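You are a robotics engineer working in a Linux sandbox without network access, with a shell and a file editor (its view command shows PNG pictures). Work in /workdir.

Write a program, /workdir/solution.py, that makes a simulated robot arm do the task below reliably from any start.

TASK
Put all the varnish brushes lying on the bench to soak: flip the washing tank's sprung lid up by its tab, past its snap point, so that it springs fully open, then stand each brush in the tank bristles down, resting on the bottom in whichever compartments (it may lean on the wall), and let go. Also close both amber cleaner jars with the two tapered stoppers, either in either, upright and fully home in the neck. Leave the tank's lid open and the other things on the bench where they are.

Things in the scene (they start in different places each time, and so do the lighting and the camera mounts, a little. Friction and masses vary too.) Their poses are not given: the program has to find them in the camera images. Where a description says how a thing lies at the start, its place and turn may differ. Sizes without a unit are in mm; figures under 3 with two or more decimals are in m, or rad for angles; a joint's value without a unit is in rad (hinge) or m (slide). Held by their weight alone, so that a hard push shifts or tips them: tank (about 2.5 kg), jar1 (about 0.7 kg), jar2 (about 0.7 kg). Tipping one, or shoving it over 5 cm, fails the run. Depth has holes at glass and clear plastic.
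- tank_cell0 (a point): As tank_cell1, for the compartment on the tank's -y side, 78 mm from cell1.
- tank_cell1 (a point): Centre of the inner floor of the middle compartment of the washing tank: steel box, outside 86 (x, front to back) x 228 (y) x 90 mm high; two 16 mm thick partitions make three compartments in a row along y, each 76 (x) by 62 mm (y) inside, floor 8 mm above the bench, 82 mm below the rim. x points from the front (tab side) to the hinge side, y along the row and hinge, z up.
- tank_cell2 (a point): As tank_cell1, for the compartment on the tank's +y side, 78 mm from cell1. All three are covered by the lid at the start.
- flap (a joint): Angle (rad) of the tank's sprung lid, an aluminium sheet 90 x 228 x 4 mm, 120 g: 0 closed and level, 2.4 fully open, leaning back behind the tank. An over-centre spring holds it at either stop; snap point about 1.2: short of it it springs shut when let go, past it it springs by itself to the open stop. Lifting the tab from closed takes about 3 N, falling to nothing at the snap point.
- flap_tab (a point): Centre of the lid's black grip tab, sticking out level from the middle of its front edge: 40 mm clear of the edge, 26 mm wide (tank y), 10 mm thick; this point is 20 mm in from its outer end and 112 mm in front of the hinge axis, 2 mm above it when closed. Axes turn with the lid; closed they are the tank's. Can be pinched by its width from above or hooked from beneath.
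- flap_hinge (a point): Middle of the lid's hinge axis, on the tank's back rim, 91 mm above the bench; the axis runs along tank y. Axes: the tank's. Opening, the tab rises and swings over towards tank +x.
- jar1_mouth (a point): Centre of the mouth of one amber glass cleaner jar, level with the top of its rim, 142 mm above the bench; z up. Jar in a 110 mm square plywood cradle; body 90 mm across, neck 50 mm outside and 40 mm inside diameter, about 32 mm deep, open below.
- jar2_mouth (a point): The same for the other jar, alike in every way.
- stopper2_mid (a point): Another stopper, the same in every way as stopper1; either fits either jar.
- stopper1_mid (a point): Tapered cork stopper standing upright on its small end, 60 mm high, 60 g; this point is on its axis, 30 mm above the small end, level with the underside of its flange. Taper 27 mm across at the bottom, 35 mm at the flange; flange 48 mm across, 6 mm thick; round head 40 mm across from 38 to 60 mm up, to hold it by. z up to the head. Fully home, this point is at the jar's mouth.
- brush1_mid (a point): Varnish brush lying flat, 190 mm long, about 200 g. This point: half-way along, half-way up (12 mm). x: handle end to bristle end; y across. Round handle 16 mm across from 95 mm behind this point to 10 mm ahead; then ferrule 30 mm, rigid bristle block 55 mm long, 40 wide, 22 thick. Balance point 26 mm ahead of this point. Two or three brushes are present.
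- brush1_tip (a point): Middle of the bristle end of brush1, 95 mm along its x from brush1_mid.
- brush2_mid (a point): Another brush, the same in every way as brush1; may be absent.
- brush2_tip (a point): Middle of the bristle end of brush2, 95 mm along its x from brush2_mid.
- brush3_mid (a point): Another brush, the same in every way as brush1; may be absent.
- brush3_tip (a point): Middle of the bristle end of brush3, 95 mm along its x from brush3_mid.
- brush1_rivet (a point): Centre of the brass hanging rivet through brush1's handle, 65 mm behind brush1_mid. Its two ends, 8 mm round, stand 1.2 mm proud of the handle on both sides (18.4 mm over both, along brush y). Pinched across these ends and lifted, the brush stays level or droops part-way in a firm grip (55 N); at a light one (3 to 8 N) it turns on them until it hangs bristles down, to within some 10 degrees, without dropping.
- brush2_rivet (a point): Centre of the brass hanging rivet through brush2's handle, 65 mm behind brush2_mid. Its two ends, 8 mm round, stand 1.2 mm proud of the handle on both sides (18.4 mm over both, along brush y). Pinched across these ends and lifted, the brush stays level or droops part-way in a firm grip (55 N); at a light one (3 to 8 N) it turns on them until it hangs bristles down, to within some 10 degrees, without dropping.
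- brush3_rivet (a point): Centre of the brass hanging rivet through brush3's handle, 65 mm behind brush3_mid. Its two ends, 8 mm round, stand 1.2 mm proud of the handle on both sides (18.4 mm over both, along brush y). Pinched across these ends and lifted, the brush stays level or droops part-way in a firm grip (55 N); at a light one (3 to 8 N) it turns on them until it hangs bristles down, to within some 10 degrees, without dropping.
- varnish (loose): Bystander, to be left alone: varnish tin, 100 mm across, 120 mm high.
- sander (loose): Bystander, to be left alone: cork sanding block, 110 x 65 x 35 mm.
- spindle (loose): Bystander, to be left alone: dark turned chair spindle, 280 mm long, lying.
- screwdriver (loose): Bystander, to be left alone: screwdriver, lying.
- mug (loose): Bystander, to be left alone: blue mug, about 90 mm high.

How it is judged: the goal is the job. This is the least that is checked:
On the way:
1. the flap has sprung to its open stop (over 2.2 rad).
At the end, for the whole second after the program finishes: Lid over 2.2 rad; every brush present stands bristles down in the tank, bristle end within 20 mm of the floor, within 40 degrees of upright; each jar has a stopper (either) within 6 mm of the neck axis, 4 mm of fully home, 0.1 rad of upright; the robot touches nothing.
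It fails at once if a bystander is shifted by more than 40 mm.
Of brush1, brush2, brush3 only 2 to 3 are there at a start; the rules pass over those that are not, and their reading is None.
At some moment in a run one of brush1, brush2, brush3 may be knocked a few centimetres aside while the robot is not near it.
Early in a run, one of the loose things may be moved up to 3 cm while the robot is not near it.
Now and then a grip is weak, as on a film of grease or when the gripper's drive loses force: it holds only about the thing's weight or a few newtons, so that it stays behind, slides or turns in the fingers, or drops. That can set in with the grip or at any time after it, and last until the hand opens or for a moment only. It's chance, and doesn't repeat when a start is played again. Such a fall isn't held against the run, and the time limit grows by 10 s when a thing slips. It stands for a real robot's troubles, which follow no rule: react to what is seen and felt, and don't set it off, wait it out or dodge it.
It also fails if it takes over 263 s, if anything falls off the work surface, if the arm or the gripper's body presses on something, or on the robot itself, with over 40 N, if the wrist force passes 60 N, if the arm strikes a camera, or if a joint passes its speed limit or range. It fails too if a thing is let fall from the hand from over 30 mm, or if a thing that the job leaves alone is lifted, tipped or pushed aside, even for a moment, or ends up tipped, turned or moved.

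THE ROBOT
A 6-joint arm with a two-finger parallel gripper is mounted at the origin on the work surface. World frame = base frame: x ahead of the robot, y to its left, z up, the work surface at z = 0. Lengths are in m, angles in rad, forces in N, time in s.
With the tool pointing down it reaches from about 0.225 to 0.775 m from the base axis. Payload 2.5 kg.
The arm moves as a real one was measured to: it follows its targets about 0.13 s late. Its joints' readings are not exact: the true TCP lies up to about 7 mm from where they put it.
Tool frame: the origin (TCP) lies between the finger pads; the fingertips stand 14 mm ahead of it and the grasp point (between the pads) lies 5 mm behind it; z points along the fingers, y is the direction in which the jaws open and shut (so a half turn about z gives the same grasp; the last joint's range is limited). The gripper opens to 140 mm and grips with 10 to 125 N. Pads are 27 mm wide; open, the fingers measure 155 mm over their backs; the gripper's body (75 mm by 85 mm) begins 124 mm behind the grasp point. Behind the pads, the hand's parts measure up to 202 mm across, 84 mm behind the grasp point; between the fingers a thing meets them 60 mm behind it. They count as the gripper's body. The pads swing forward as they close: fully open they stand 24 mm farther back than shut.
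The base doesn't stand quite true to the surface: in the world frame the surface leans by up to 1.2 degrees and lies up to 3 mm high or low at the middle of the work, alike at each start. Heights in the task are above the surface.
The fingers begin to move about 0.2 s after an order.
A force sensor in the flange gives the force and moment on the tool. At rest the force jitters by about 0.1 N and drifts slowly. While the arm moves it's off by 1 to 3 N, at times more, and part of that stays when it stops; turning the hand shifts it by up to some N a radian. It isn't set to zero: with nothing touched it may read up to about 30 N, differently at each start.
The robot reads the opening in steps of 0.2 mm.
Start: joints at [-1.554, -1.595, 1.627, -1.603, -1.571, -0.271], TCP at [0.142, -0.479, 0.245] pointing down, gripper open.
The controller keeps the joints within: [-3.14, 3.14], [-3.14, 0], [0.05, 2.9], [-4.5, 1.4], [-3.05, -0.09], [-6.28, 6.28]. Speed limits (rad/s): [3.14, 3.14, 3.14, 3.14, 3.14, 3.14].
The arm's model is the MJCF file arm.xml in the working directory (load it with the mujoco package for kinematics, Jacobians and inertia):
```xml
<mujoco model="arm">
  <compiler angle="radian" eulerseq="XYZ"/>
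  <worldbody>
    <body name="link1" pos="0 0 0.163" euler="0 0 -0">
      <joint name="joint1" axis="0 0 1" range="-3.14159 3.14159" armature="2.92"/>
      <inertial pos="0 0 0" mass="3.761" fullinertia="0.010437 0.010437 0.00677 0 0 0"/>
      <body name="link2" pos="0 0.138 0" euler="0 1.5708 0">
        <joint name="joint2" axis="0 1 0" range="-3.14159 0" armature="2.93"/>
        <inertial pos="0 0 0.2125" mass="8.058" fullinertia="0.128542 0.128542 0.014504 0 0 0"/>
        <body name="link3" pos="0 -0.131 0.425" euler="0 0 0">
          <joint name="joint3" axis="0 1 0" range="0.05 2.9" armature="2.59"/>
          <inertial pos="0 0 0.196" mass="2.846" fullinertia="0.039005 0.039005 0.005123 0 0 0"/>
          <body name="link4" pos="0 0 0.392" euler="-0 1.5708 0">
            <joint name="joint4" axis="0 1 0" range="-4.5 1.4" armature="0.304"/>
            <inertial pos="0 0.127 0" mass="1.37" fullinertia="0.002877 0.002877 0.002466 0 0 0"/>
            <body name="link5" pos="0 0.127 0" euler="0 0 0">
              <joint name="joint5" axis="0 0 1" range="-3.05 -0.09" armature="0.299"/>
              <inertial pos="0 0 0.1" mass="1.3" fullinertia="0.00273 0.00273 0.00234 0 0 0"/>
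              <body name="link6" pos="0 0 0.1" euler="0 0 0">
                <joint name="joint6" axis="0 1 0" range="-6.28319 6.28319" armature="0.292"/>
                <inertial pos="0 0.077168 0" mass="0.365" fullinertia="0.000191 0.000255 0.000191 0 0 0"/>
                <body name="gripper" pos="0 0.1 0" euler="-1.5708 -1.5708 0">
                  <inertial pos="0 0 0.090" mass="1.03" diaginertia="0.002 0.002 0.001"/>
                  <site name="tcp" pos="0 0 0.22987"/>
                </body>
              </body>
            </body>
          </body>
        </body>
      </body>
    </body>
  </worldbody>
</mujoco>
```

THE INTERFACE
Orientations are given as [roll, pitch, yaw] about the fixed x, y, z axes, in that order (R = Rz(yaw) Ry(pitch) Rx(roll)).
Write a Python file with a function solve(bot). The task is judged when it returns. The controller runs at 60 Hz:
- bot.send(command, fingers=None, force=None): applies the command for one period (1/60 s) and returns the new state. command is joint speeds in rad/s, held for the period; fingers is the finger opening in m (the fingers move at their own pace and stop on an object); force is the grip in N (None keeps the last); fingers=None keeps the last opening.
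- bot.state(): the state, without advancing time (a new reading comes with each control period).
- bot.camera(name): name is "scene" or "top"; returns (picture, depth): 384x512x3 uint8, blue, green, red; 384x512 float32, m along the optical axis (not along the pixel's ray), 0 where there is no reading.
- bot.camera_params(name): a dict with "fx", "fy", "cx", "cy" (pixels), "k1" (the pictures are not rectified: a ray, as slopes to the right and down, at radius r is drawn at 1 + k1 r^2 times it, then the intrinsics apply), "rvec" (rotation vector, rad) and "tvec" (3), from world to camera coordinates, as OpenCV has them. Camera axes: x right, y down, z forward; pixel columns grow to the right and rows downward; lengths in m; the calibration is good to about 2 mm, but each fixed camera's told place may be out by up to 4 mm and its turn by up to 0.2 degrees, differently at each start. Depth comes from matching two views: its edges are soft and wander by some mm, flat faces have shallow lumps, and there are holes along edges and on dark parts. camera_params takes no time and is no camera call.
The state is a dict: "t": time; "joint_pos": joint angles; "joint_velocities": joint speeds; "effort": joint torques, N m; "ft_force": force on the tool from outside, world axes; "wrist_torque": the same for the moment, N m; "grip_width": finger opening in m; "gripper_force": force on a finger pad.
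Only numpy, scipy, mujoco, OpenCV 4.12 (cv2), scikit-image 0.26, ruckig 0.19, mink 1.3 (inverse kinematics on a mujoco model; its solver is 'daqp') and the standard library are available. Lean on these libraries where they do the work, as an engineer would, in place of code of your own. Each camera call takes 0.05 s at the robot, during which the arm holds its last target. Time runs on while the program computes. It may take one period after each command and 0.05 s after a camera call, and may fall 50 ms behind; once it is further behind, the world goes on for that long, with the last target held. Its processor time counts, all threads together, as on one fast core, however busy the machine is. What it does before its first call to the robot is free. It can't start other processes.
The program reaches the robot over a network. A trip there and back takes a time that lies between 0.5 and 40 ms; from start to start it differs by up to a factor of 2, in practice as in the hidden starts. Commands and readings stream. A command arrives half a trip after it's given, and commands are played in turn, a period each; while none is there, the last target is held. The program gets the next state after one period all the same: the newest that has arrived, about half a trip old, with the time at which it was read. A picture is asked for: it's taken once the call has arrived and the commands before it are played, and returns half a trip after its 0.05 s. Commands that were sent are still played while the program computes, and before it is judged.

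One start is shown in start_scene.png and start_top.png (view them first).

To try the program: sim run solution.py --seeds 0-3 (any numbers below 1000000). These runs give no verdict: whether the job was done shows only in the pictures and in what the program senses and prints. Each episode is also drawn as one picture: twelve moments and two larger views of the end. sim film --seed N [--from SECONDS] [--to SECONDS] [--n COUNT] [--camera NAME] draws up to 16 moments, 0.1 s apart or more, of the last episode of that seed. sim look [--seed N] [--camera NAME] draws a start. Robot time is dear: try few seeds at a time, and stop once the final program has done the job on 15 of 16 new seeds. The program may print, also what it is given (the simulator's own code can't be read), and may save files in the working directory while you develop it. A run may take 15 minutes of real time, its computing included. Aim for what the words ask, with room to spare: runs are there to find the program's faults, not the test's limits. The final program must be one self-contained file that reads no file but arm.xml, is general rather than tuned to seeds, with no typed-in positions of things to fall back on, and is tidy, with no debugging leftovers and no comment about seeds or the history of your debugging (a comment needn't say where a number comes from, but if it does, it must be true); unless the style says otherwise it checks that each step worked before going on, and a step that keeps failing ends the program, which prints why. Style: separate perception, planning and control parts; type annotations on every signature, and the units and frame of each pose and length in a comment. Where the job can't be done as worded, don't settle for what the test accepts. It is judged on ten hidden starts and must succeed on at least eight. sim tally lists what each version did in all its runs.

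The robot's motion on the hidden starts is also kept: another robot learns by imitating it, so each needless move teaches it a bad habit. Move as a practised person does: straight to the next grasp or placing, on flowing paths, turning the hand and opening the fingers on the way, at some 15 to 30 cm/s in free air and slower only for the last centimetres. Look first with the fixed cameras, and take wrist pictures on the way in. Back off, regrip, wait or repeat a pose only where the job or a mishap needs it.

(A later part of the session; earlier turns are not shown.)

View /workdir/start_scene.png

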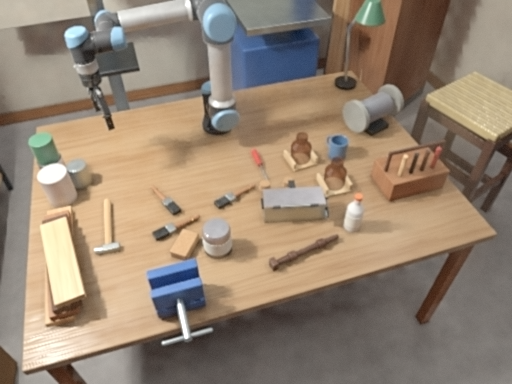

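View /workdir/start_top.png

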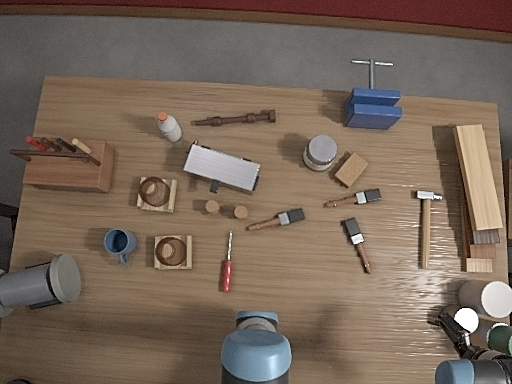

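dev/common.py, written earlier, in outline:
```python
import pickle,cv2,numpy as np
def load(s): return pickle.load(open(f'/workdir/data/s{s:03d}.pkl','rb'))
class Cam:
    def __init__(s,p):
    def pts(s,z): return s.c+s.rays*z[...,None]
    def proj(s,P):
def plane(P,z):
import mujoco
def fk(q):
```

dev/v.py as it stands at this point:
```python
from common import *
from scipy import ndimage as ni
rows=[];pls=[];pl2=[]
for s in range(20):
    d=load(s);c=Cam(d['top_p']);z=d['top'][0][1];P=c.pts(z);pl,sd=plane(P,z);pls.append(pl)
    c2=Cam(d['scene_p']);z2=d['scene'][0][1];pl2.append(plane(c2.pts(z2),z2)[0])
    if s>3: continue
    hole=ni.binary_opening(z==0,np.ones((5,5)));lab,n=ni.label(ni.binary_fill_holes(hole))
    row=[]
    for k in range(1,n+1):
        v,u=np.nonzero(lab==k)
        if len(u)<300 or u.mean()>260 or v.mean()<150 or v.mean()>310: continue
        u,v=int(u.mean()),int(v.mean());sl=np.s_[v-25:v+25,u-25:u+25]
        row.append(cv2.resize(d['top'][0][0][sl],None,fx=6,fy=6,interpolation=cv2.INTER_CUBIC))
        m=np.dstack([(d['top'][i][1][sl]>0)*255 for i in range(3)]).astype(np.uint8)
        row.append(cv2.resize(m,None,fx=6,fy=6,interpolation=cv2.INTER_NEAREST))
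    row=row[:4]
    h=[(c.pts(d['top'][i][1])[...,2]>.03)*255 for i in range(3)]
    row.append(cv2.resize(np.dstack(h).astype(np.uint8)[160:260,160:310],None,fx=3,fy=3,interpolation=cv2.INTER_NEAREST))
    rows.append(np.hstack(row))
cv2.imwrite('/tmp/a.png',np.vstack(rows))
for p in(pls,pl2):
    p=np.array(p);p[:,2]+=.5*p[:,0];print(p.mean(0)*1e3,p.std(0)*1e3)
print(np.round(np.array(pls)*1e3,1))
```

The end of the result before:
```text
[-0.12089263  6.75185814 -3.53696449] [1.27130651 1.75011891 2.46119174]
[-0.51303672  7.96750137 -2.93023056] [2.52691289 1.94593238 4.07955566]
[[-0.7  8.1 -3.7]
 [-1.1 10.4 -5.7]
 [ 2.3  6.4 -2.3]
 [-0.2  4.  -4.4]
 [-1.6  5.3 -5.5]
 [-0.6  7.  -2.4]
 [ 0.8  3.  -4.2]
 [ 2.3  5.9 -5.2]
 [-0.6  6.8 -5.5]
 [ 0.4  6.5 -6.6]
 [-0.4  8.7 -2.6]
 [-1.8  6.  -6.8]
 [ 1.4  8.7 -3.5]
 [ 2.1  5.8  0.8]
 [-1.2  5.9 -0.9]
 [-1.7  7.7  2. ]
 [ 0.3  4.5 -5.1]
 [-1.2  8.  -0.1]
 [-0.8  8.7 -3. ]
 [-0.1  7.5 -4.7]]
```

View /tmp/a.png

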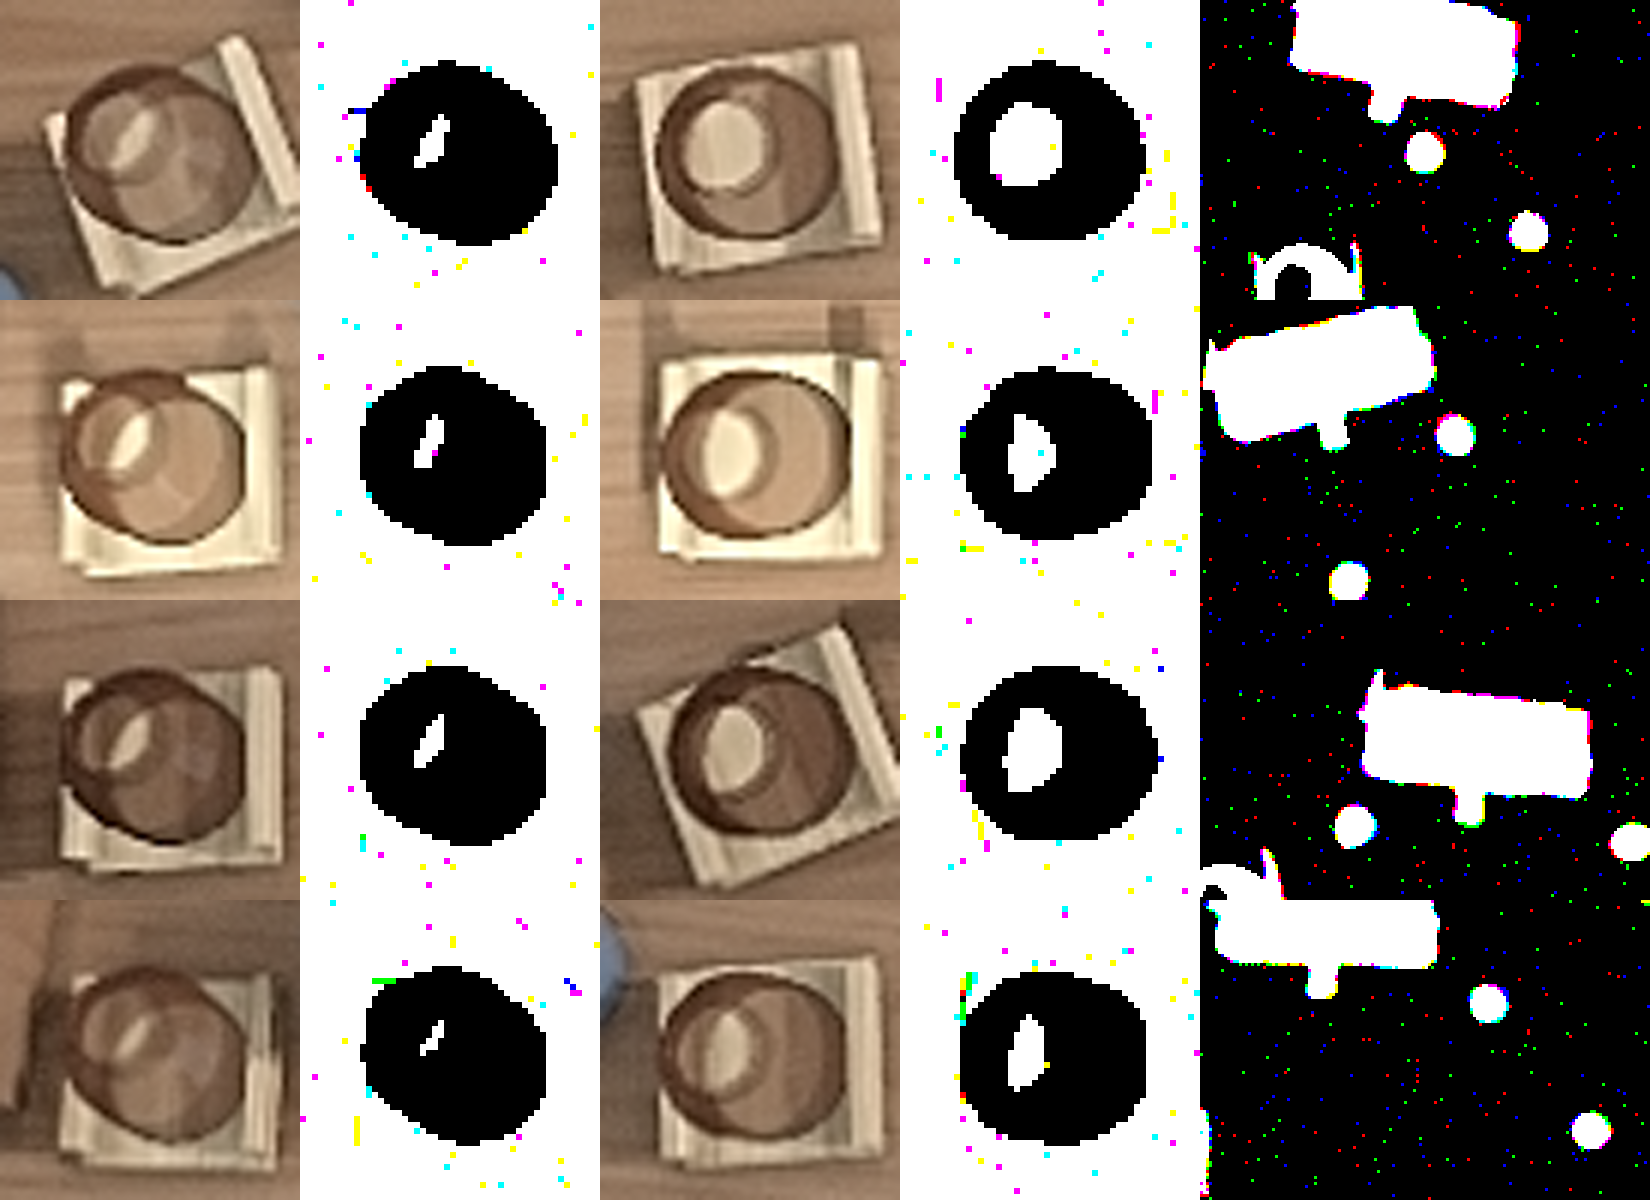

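```bash
cd /workdir; cat > dev/p_head.py <<'E'
"""Open the washing tank, stopper the two jars and stand the brushes in the tank.

Units are m, rad, N and s throughout. Two frames are used:

* bench frame: x and y as the world's, but levelled, so that z is the height above the bench.
  Everything that is seen or planned is in this frame.
* arm frame: the world as the joint readings give it. Only the control part uses it.

The file has four parts: perception, planning, control, and the job that ties them together.
"""
from __future__ import annotations

from dataclasses import dataclass
from typing import Any, Callable, Iterator, Sequence

import cv2
import mink
import mujoco
import numpy as np
import ruckig
from scipy import ndimage
from scipy.spatial.transform import Rotation

Array = np.ndarray

# Sizes of the things, m. Heights are above the bench.
LID_TOP = 0.095
LID_HALF = np.array([0.045, 0.114])  # along tank x and y
RIM_HEIGHT = 0.090
TANK_FLOOR = 0.008
CELL_PITCH = 0.078
HINGE = np.array([0.047, 0.0, 0.091])  # tank frame
TAB_RADIUS = 0.112  # from the hinge axis
JAR_MOUTH = 0.142
JAR_PROFILE = ((0.012, 0.045), (0.095, 0.045), (0.110, 0.025), (JAR_MOUTH, 0.025))  # (height, radius)
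STOPPER_HEIGHT = 0.060
STOPPER_SEAT = 0.030  # small end to the flange's underside
BRUSH_AXIS = 0.011  # height of a lying brush's axis
RIVET_X = -0.065  # brush frame, from the middle towards the bristles
TIP_X = 0.095

# The bench's lean in the world frame (dz/dx, dz/dy), averaged over many depth pictures.
BENCH_LEAN = np.array([-0.0002, 0.0070])


class JobFailed(Exception):
    """A step that cannot be done, or that keeps failing."""


def heading(yaw: float) -> Array:
    """Level unit vector at `yaw` rad from the x axis."""
    return np.array([np.cos(yaw), np.sin(yaw), 0.0])


@dataclass(frozen=True)
class Place:
    """Frame of a thing: origin `pos` (m, bench frame), turned by `yaw` (rad) about z."""

    pos: Array
    yaw: float = 0.0

    @property
    def axes(self) -> Array:
        return np.column_stack([heading(self.yaw), heading(self.yaw + np.pi / 2), [0.0, 0.0, 1.0]])

    def to_bench(self, local: Array | Sequence[float]) -> Array:
        """Points (..., 3) in m, from the thing's frame to the bench frame."""
        return self.pos + np.asarray(local) @ self.axes.T

    def to_local(self, points: Array) -> Array:
        """Points (..., 3) in m, from the bench frame to the thing's frame."""
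        return (points - self.pos) @ self.axes

E
cat > dev/p_perc.py <<'E'

# ======================================================================================
# Perception: pictures in, places in the bench frame out
# ======================================================================================

class Camera:
    """A fixed camera, with its pose in the bench frame."""

    def __init__(self, params: dict[str, Any], depth: Array) -> None:
        """Take the told pose, then correct its tilt and height so that the bench in `depth` (m) is z = 0."""
        self.focal = np.array([params["fx"], params["fy"]])
        self.principal = np.array([params["cx"], params["cy"]])
        self.k1 = params["k1"]
        self.axes = Rotation.from_rotvec(params["rvec"]).as_matrix().T  # camera to bench
        self.pos = -self.axes @ np.asarray(params["tvec"])  # m

        rows, cols = np.indices(depth.shape, dtype=np.float32)
        matrix = np.array([[params["fx"], 0, params["cx"]], [0, params["fy"], params["cy"]], [0, 0, 1]])
        slopes = cv2.undistortPoints(np.dstack([cols, rows]).reshape(-1, 1, 2), matrix, np.array([self.k1, 0, 0, 0]))
        rays = np.dstack([slopes.reshape(*depth.shape, 2), np.ones(depth.shape)])

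        plane = self._bench_plane((self.pos + (rays * depth[..., None])[::2, ::2] @ self.axes.T).reshape(-1, 3))
        self.axes = Rotation.from_rotvec([-plane[1], plane[0], 0]).as_matrix() @ self.axes
        height = self.pos[2] - plane @ [*self.pos[:2], 1]
        self.pos = np.array([*(self.pos[:2] + BENCH_LEAN * height), height])
        self.rays = (rays @ self.axes.T).astype(np.float32)  # bench frame, per m of depth

    @staticmethod
    def _bench_plane(points: Array) -> Array:
        """(a, b, c) of z = a x + b y + c through the bench's share of `points` (m, world frame)."""
        x, y, z = points.T
        near = (x > 0.1) & (x < 0.9) & (np.abs(y) < 0.6) & (np.abs(z) < 0.03)
        design, z = np.column_stack([x[near], y[near], np.ones(near.sum())]), z[near]
        keep = np.ones(len(z), bool)
        for band in (0.012, 0.007, 0.006, 0.006):
            plane = np.linalg.lstsq(design[keep], z[keep], rcond=None)[0]
            keep = np.abs(design @ plane - z) < band
        return plane

    def project(self, points: Array) -> Array:
        """Pixels (..., 2) as (column, row) of `points` (..., 3; m, bench frame)."""
        local = (points - self.pos) @ self.axes
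        slopes = local[..., :2] / local[..., 2:]
        return slopes * (1 + self.k1 * (slopes ** 2).sum(-1, keepdims=True)) * self.focal + self.principal

    def at_height(self, mask: Array, height: float) -> Array:
        """Where the rays of the masked pixels cross `height` (m): points (n, 3) in m, bench frame."""
        rays = self.rays[mask].astype(float)
        return self.pos + rays * ((height - self.pos[2]) / rays[:, 2:])


class View:
    """One picture with its depth, as points in the bench frame."""

    def __init__(self, camera: Camera, picture: Array, depth: Array) -> None:
        self.camera = camera
        self.colour = picture.astype(np.float32)
        self.holes = depth <= 0
        smooth = cv2.medianBlur(depth, 3)
        self.points = camera.pos.astype(np.float32) + camera.rays * smooth[..., None]  # m
        x, y = self.points[..., 0], self.points[..., 1]
        self.valid = (smooth > 0) & (x > 0.12) & (x < 0.95) & (np.abs(y) < 0.7)
        self.height = np.where(self.valid, self.points[..., 2], np.float32(0))  # m
        blue, green, red = cv2.split(cv2.blur(self.colour, (3, 3)))
        self.warmth = (red - blue) / (red + blue + 1)  # 0 for grey, about 0.25 for wood
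        self.light = (blue + green + red) / 3
        bench = self.valid & (np.abs(self.height) < 0.005)
        self.bench_warmth = float(np.median(self.warmth[bench][::8]))
        self.light /= np.median(self.light[bench][::8])  # 1 for the bench
        self.grey = self.warmth < 0.5 * self.bench_warmth

    def sample(self, image: Array, points: Array) -> Array:
        """Values of `image` where `points` (..., 3; m, bench frame) are drawn."""
        pixels = self.camera.project(points).astype(np.float32).reshape(-1, points.shape[-2], 2)
        values = cv2.remap(image, pixels, None, cv2.INTER_LINEAR, borderMode=cv2.BORDER_REPLICATE)
        return values.reshape(points.shape[:-1] + image.shape[2:])

    def between(self, low: float, high: float) -> Array:
        """Mask of the pixels from `low` to `high` m above the bench."""
        return (self.height > low) & (self.height < high)


def blobs(mask: Array, opening: int, least: int) -> Iterator[Array]:
    """Masks of the patches of `mask` that are `opening` pixels thick and hold `least` pixels."""
    disc = cv2.getStructuringElement(cv2.MORPH_ELLIPSE, (opening, opening))
    opened = cv2.morphologyEx(mask.astype(np.uint8), cv2.MORPH_OPEN, disc)
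    count, labels, stats, _ = cv2.connectedComponentsWithStats(opened, connectivity=4)
    return (labels == k for k in range(1, count) if stats[k, cv2.CC_STAT_AREA] >= least)


def bounding_box(points: Array) -> tuple[Place, float, float]:
    """Smallest level box round `points` (m, bench frame): its frame on the bench, x the long way; length, width in m."""
    centre, (length, width), degrees = cv2.minAreaRect(points[:, :2].astype(np.float32))
    yaw = np.radians(degrees) + (np.pi / 2 if width > length else 0.0)
    return Place(np.array([*centre, 0.0]), yaw), max(length, width), min(length, width)


def line_edge(start: Sequence[float], end: Sequence[float], height: float) -> Array:
    """Edge samples, rows of (x, y, z, normal x, normal y), along a level line; m, in a thing's frame."""
    run = np.subtract(end, start)
    length = np.linalg.norm(run)
    xy = np.linspace(start, end, int(length / 0.005) + 1)
    return np.column_stack([xy, np.tile([height, run[1] / length, -run[0] / length], (len(xy), 1))])


def circle(radius: float, height: float, count: int = 32) -> Array:
    """Points (count, 3) of a level circle about a thing's z axis; m, in its frame."""
    angles = np.linspace(0, 2 * np.pi, count, endpoint=False)
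    return np.column_stack([radius * np.cos(angles), radius * np.sin(angles), np.full(count, height)])


def patch(xs: tuple[float, float], ys: tuple[float, float], height: float) -> Array:
    """Points (n, 3) about 6 mm apart over a level rectangle; m, in a thing's frame."""
    x, y = np.meshgrid(*(np.linspace(a, b, int((b - a) / 0.006) + 1) for a, b in (xs, ys)))
    return np.column_stack([x.ravel(), y.ravel(), np.full(x.size, height)])


def placed(local: Array, origins: Array, yaws: Array) -> Array:
    """`local` points (n, 3) of a thing at each of k `origins` and `yaws`: (k, n, 3); m, bench frame."""
    return origins[:, None] + local @ Rotation.from_rotvec(np.outer(yaws, [0, 0, -1])).as_matrix()


def fit_edges(view: View, guess: Place, edges: Array, reach: float, turn: float) -> Place:
    """The place within `reach` m and `turn` rad of `guess` at which `edges` lie on the strongest colour steps."""
    across = 0.002 * np.column_stack([edges[:, 3:], np.zeros(len(edges))])
    sides = np.vstack([edges[:, :3] + across, edges[:, :3] - across])
    steps = np.linspace(-1, 1, 5)
    grid = np.stack(np.meshgrid(steps, steps, steps if turn else [0.0]), -1).reshape(-1, 3)
    for scale in (1.0, 0.45, 0.2, 0.09):
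        origins = guess.pos + grid * [reach, reach, 0] * scale
        yaws = guess.yaw + grid[:, 2] * turn * scale
        outer, inner = np.split(view.sample(view.colour, placed(sides, origins, yaws)), 2, axis=1)
        best = np.argmax(np.linalg.norm(outer - inner, axis=2).sum(1))
        guess = Place(origins[best], yaws[best])
    return guess


def find_closed_tank(view: View) -> Place | None:
    """The tank's frame (origin on the bench under its middle), from its closed lid."""
    x, y = LID_HALF
    edges = np.vstack([line_edge((-x, -y), (-x, y), LID_TOP), line_edge((x, -y), (x, y), LID_TOP),
                       line_edge((-x, -y), (x, -y), LID_TOP), line_edge((-x, y), (x, y), LID_TOP)])
    tab = patch((-x - 0.030, -x - 0.015), (-0.006, 0.006), LID_TOP)
    for mask in blobs(view.between(LID_TOP - 0.012, LID_TOP + 0.012) & view.grey, 13, 1000):
        box, length, width = bounding_box(view.camera.at_height(mask, LID_TOP))
        if abs(length - 2 * y) < 0.03 and abs(width - 2 * x) < 0.025:
            ways = [Place(box.pos, box.yaw + side * np.pi / 2) for side in (-1, 1)]
            guess = max(ways, key=lambda way: view.sample(view.height, way.to_bench(tab)).mean())
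            return fit_edges(view, guess, edges, 0.005, 0.05)
    return None


def find_jars(view: View) -> list[Array]:
    """The jars' axes on the bench (m, bench frame), from the holes that glass leaves in the depth."""
    camera = view.camera
    body = np.vstack([circle(radius, height) for height, radius in JAR_PROFILE])
    jars = []
    for mask in blobs(view.holes, 5, 250):
        mask = ndimage.binary_fill_holes(mask | (view.holes & cv2.dilate(mask.astype(np.uint8), np.ones((3, 3))).astype(bool)))
        foot = camera.at_height(mask, 0.055).mean(0) * [1, 1, 0]
        seen = np.argwhere(mask).mean(0)[::-1]
        for _ in range(3):
            outline = cv2.moments(cv2.convexHull(camera.project(foot + body).astype(np.float32)))
            drawn = np.array([outline["m10"], outline["m01"]]) / outline["m00"]
            ends = camera.project(foot + [[0, 0, 0.055], [1e-3, 0, 0.055], [0, 1e-3, 0.055]])
            foot[:2] += 1e-3 * np.linalg.solve((ends[1:] - ends[0]).T, seen - drawn)
        if 0.8 < mask.sum() / outline["m00"] < 1.2 and 0.2 < np.hypot(*foot[:2]) < 0.85:
            jars.append(foot)
    return jars


def find_standing_stoppers(view: View) -> list[Array]:
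    """The small ends (m, bench frame) of the stoppers that stand on the bench."""
    head = circle(0.020, STOPPER_HEIGHT)
    flange = circle(0.024, STOPPER_SEAT + 0.006)
    edges = np.vstack([np.column_stack([ring, ring[:, :2] / np.hypot(*ring[0, :2])]) for ring in (head, flange)])
    stoppers = []
    for mask in blobs(view.between(STOPPER_HEIGHT - 0.014, STOPPER_HEIGHT + 0.010) & ~view.grey, 7, 50):
        points = view.camera.at_height(mask, STOPPER_HEIGHT)
        _, length, width = bounding_box(points)
        guess = Place(points.mean(0) * [1, 1, 0])
        around = view.sample(view.height, guess.to_bench(circle(0.036, 0.03)))
        if length < 0.050 and width > 0.022 and np.median(around) < 0.02:
            stoppers.append(fit_edges(view, guess, edges, 0.004, 0.0).pos)
    return stoppers


def find_lying_brushes(view: View) -> list[Place]:
    """The frames (origin on the axis, half-way along; x towards the bristles) of the brushes lying flat."""
    top = 0.011
    edges = np.vstack([line_edge((0.012, y), (0.093, y), top) for y in (-0.020, 0.020)]
                      + [line_edge((x, -0.018), (x, 0.018), top) for x in (0.010, 0.040, TIP_X)]
                      + [line_edge((-0.090, y), (0.005, y), 0.0) for y in (-0.008, 0.008)])
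    to_block = np.array([0.0675, 0.0, 0.0])  # from the middle of the brush to that of its bristles
    ferrule = patch((0.016, 0.034), (-0.012, 0.012), top) - to_block
    handle = patch((-0.085, 0.0), (0.0, 0.0), 0.008) - to_block
    yaws = np.radians(np.arange(0, 360, 2))
    brushes = []
    for mask in blobs(view.between(0.012, 0.036) & view.grey & (view.light < 0.72), 7, 90):
        points = view.camera.at_height(mask, BRUSH_AXIS + top)
        _, length, width = bounding_box(points)
        origins = np.tile([*points.mean(0)[:2], BRUSH_AXIS], (len(yaws), 1))
        raised = 1 - np.clip(np.abs(view.sample(view.height, placed(handle, origins, yaws)) - 0.019) / 0.019, 0, 1).mean(1)
        metal = view.sample(view.grey.astype(np.float32), placed(ferrule, origins, yaws)).mean(1)
        best = np.argmax(raised + metal)
        DBG.append((length, width, raised[best], metal[best]))
        if 0.038 < length < 0.075 and 0.025 < width < 0.05 and raised[best] > 0.5 and metal[best] > 0.6:
            fit = fit_edges(view, Place(origins[best], yaws[best]), edges - [*to_block, 0, 0], 0.004, 0.05)
            brushes.append(Place(fit.to_bench(-to_block), fit.yaw))
    return brushes
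DBG=[]
E
cat dev/p_head.py dev/p_perc.py > dev/perc.py
cat > dev/v.py <<'E'
from common import *
import perc as S,time
tiles=[]
def tile(view,place,h,pts,half=.06,K=1.6):
    n=int(2*half*1000*K);g=(np.arange(n)+.5)/K/1000-half
    X,Y=np.meshgrid(g,-g);P=place.to_bench(np.dstack([X,Y,np.full_like(X,h)]))
    im=cv2.remap(view.colour,view.camera.project(P).astype(np.float32),None,cv2.INTER_CUBIC).clip(0,255).astype(np.uint8)
    for p in pts: cv2.circle(im,(int((p[0]+half)*K*1000*16),int((half-p[1])*K*1000*16)),12,(0,255,0),-1,cv2.LINE_AA,4)
    return im
T,St,B=[],[],[]
for s in range(20):
    d=load(s);t0=time.process_time();c=S.Camera(d['top_p'],d['top'][0][1]);t1=time.process_time();v=S.View(c,*d['top'][0]);t2=time.process_time()
    tk=S.find_closed_tank(v);t3=time.process_time();j=S.find_jars(v);t4=time.process_time();st=S.find_standing_stoppers(v);t5=time.process_time();S.DBG.clear();b=S.find_lying_brushes(v);t6=time.process_time()
    print(s,np.diff([t0,t1,t2,t3,t4,t5,t6]).round(3),tk and (tk.pos[:2].round(3),round(tk.yaw,2)),len(j),len(st),len(b),np.round(S.DBG,2).tolist())
    if tk: T.append(tile(v,tk,.095,[(x,y) for x in(-.045,.045) for y in np.linspace(-.114,.114,7)]+[(-.085,-.013),(-.085,.013)],.125,1.2)[:,30:230])
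    for p in st: St.append(tile(v,S.Place(p),.06,S.circle(.02,0,8),.04,2))
    for p in b: B.append(tile(v,p,.011,[(x,y) for x in(.01,.04,.095) for y in(-.02,.02)]+[(-.065,.009),(-.065,-.009),(-.095,0)],.11,1.45)[110:210])
def mos(L,n):
    L=L+[L[0]*0]*(-len(L)%n);return np.vstack([np.hstack(L[i:i+n]) for i in range(0,len(L),n)])
cv2.imwrite('/tmp/a.png',np.vstack([mos(T,8),mos(St,10)]));cv2.imwrite('/tmp/b.png',mos(B,5))
E
python dev/v.py
```

View /tmp/a.png

View /tmp/b.png

```text
0 [0.029 0.005 0.015 0.017 0.006 0.002] (array([0.639, 0.102]), np.float64(-0.24)) 2 2 0 []
1 [0.024 0.004 0.013 0.012 0.005 0.017] (array([0.615, 0.203]), np.float64(0.22)) 2 2 2 [[0.05, 0.03, 0.91, 1.0], [0.05, 0.03, 0.86, 1.0]]
2 [0.023 0.004 0.013 0.012 0.005 0.002] (array([0.529, 0.033]), np.float64(-0.2)) 2 2 0 []
3 [0.023 0.004 0.012 0.011 0.005 0.01 ] (array([0.63 , 0.227]), np.float64(0.06)) 2 2 1 [[0.05, 0.03, 0.88, 1.0]]
4 [0.024 0.004 0.013 0.012 0.005 0.01 ] (array([0.637, 0.184]), np.float64(-0.21)) 2 2 1 [[0.04, 0.03, 0.89, 1.0]]
5 [0.021 0.004 0.013 0.016 0.005 0.017] (array([0.54 , 0.117]), np.float64(-0.11)) 2 2 2 [[0.05, 0.03, 0.86, 1.0], [0.05, 0.03, 0.9, 1.0]]
6 [0.023 0.004 0.013 0.012 0.006 0.002] (array([0.62 , 0.032]), np.float64(-0.06)) 2 2 0 []
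7 [0.021 0.004 0.013 0.017 0.006 0.01 ] (array([0.633, 0.128]), np.float64(-0.1)) 2 2 1 [[0.05, 0.03, 0.86, 1.0]]
8 [0.02  0.004 0.013 0.012 0.006 0.011] (array([0.651, 0.12 ]), np.float64(0.14)) 2 2 1 [[0.04, 0.03, 0.77, 1.0]]
9 [0.019 0.004 0.012 0.011 0.006 0.009] (array([0.672, 0.091]), np.float64(0.14)) 2 2 1 [[0.05, 0.03, 0.93, 1.0]]
10 [0.02  0.004 0.013 0.011 0.005 0.002] (array([0.603, 0.078]), np.float64(-0.18)) 2 2 0 []
11 [0.022 0.005 0.013 0.011 0.005 0.018] (array([0.646, 0.071]), np.float64(-0.23)) 2 2 2 [[0.05, 0.03, 0.88, 0.99], [0.05, 0.03, 0.82, 1.0]]
12 [0.021 0.004 0.013 0.011 0.005 0.018] (array([0.62 , 0.073]), np.float64(-0.16)) 2 2 2 [[0.04, 0.03, 0.89, 0.87], [0.05, 0.03, 0.85, 1.0]]
13 [0.023 0.005 0.013 0.012 0.005 0.01 ] (array([0.669, 0.088]), np.float64(-0.12)) 2 2 1 [[0.05, 0.03, 0.86, 1.0]]
14 [0.02  0.004 0.013 0.011 0.006 0.002] (array([0.665, 0.086]), np.float64(0.18)) 2 2 0 []
15 [0.021 0.004 0.012 0.011 0.005 0.003] (array([0.614, 0.153]), np.float64(-0.23)) 2 2 0 []
16 [0.021 0.005 0.014 0.011 0.006 0.018] (array([0.65, 0.18]), np.float64(-0.08)) 2 2 2 [[0.05, 0.03, 0.92, 1.0], [0.05, 0.03, 0.9, 1.0]]
17 [0.024 0.004 0.013 0.012 0.006 0.002] (array([0.648, 0.015]), np.float64(-0.07)) 2 2 0 []
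18 [0.021 0.004 0.014 0.013 0.007 0.002] (array([0.657, 0.151]), np.float64(-0.21)) 2 3 0 []
19 [0.021 0.005 0.013 0.012 0.006 0.02 ] (array([0.667, 0.055]), np.float64(-0.21)) 2 2 2 [[0.05, 0.03, 0.92, 1.0], [0.05, 0.03, 0.71, 0.99]]
```

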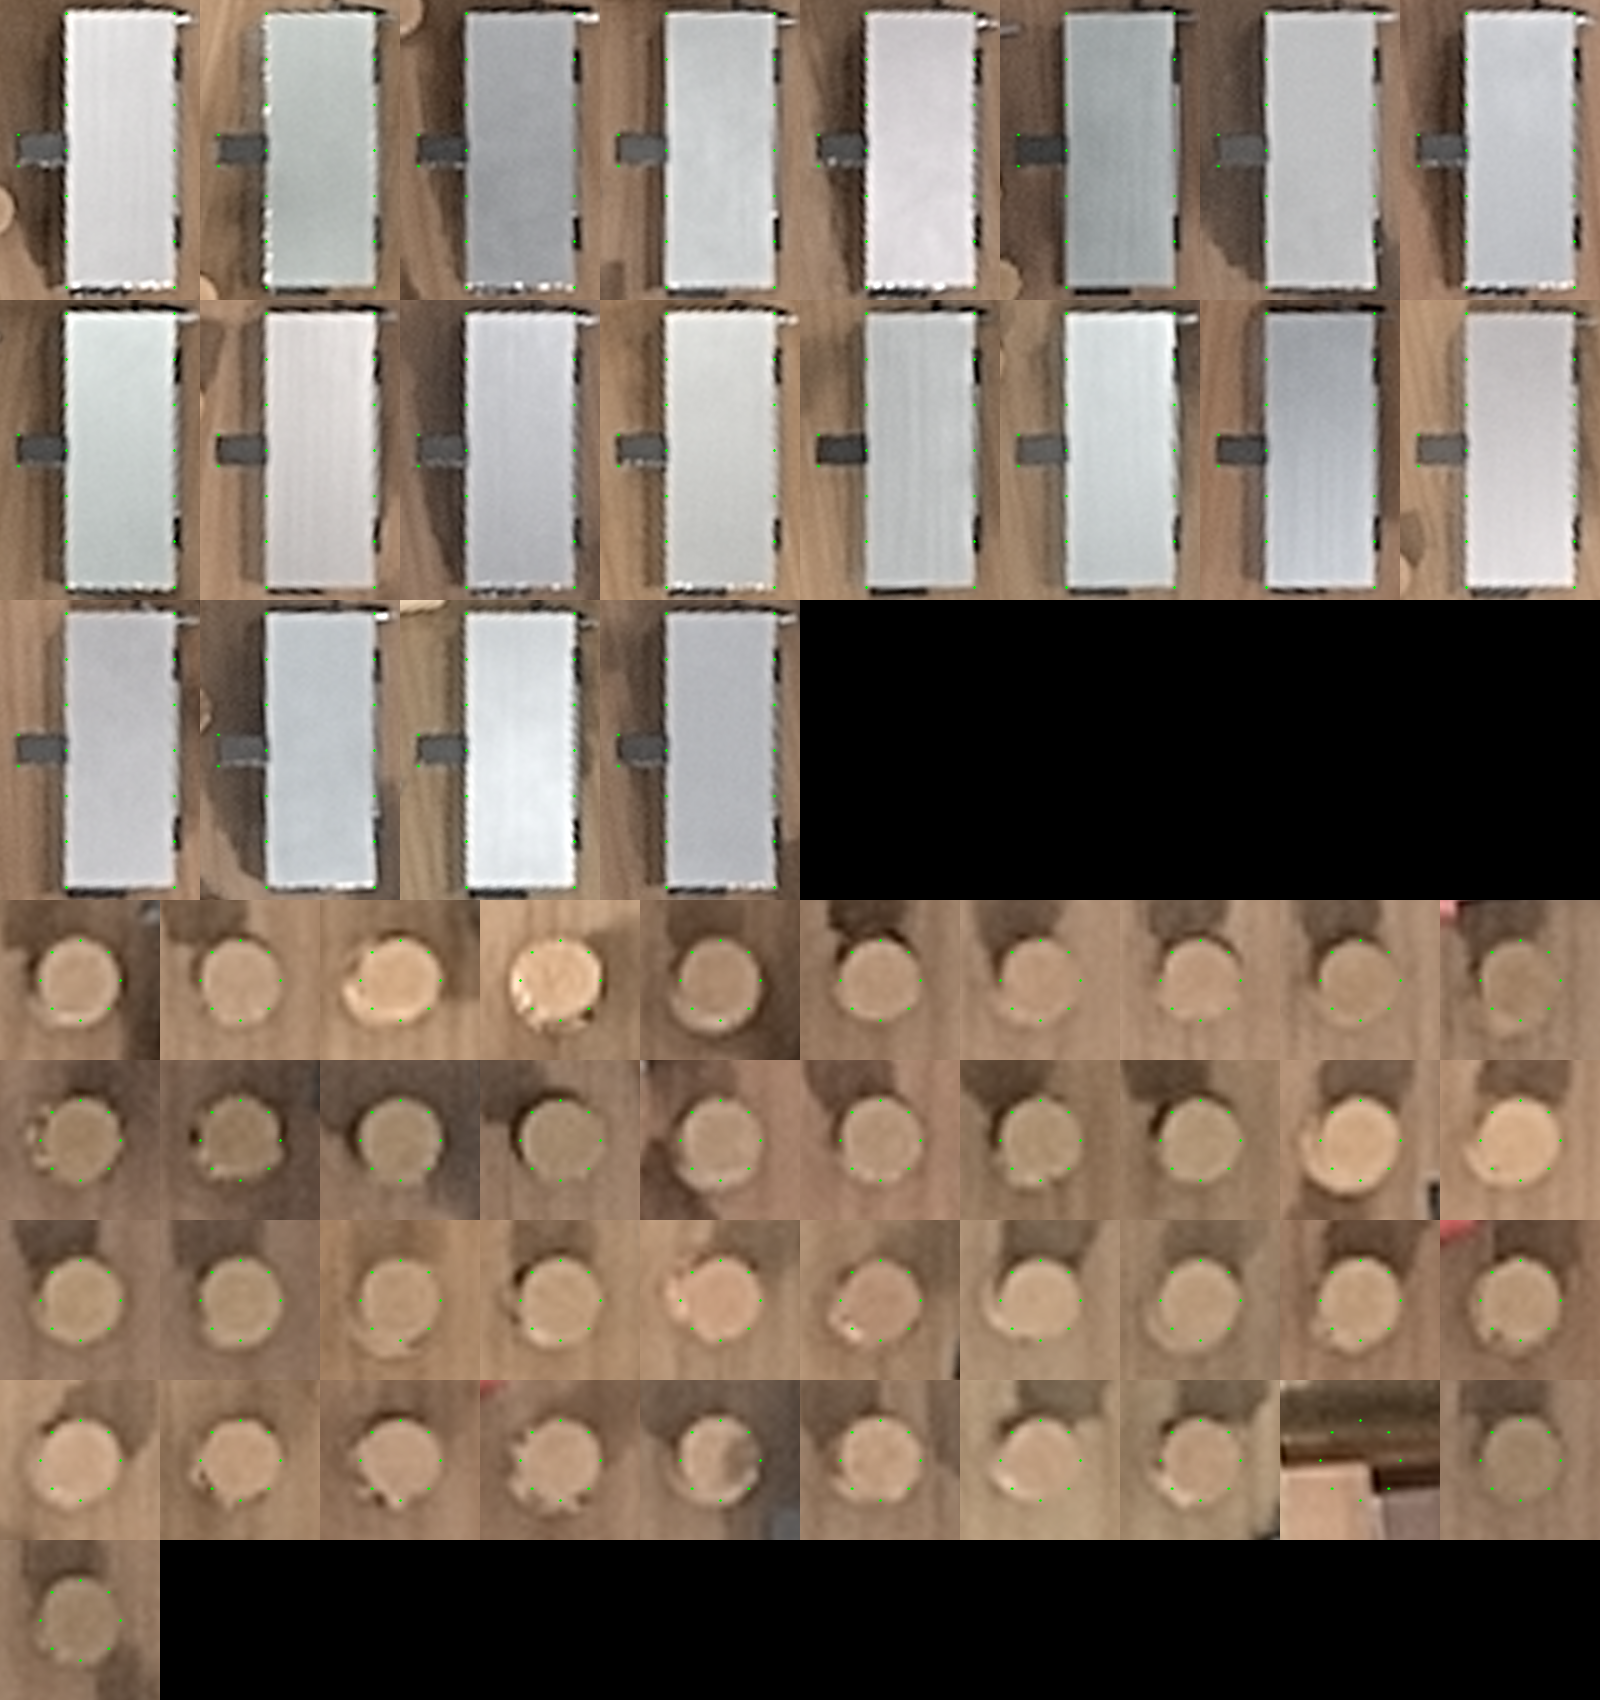

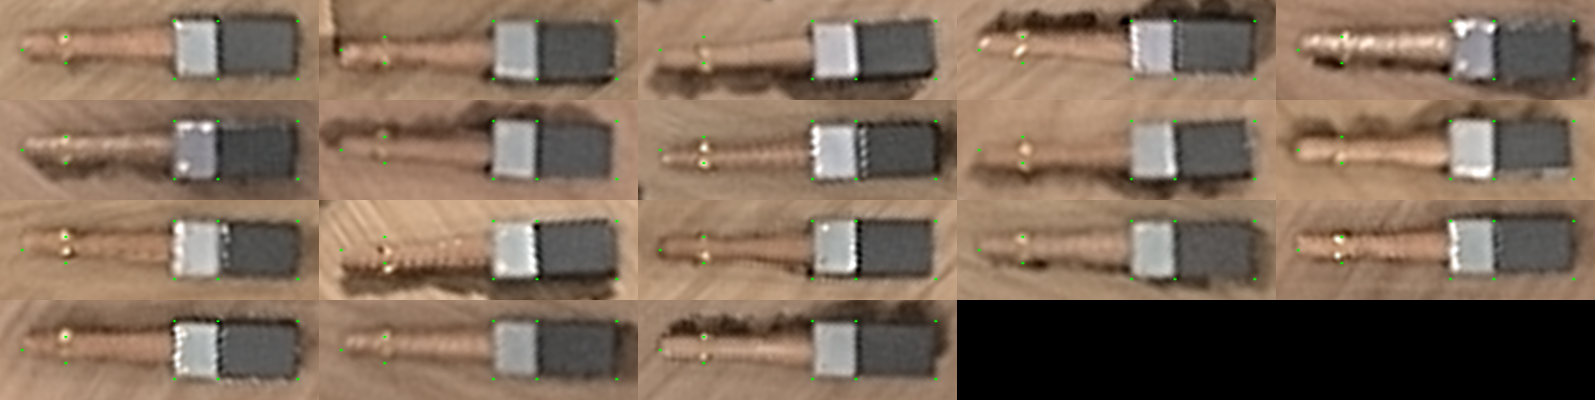

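```bash
cd /workdir; cat > dev/v2.py <<'E'
from common import *
import perc as S
rows=[]
for s in (0,2,5,6,10,14,18):
    d=load(s);c=S.Camera(d['top_p'],d['top'][0][1]);v=S.View(c,*d['top'][0])
    b,g,r=cv2.split(v.colour);sl=np.s_[150:275,270:405]
    f=lambda h,lo,hi:cv2.applyColorMap(np.clip((h-lo)/(hi-lo)*255,0,255).astype(np.uint8),cv2.COLORMAP_TURBO)[sl]
    print(s,v.bench_warmth)
    rows.append(cv2.resize(np.hstack([d['top'][0][0][sl],f((r-b)/(r+b),-.05,.35),f((r-g)/(r+g),-.03,.2),f(v.light,0,1.5),f(v.height,-.005,.035)]),None,fx=2.3,fy=2.3,interpolation=cv2.INTER_NEAREST))
cv2.imwrite('/tmp/a.png',np.vstack(rows))
E
python dev/v2.py
```

View /tmp/a.png

```text
0 0.2142856866121292
2 0.21766111254692078
5 0.1988317370414734
6 0.20783410966396332
10 0.19884853065013885
14 0.22680853307247162
18 0.19315698742866516
/workdir/dev/v2.py:9: RuntimeWarning: invalid value encountered in divide
  rows.append(cv2.resize(np.hstack([d['top'][0][0][sl],f((r-b)/(r+b),-.05,.35),f((r-g)/(r+g),-.03,.2),f(v.light,0,1.5),f(v.height,-.005,.035)]),None,fx=2.3,fy=2.3,interpolation=cv2.INTER_NEAREST))
/workdir/dev/v2.py:7: RuntimeWarning: invalid value encountered in cast
  f=lambda h,lo,hi:cv2.applyColorMap(np.clip((h-lo)/(hi-lo)*255,0,255).astype(np.uint8),cv2.COLORMAP_TURBO)[sl]
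```

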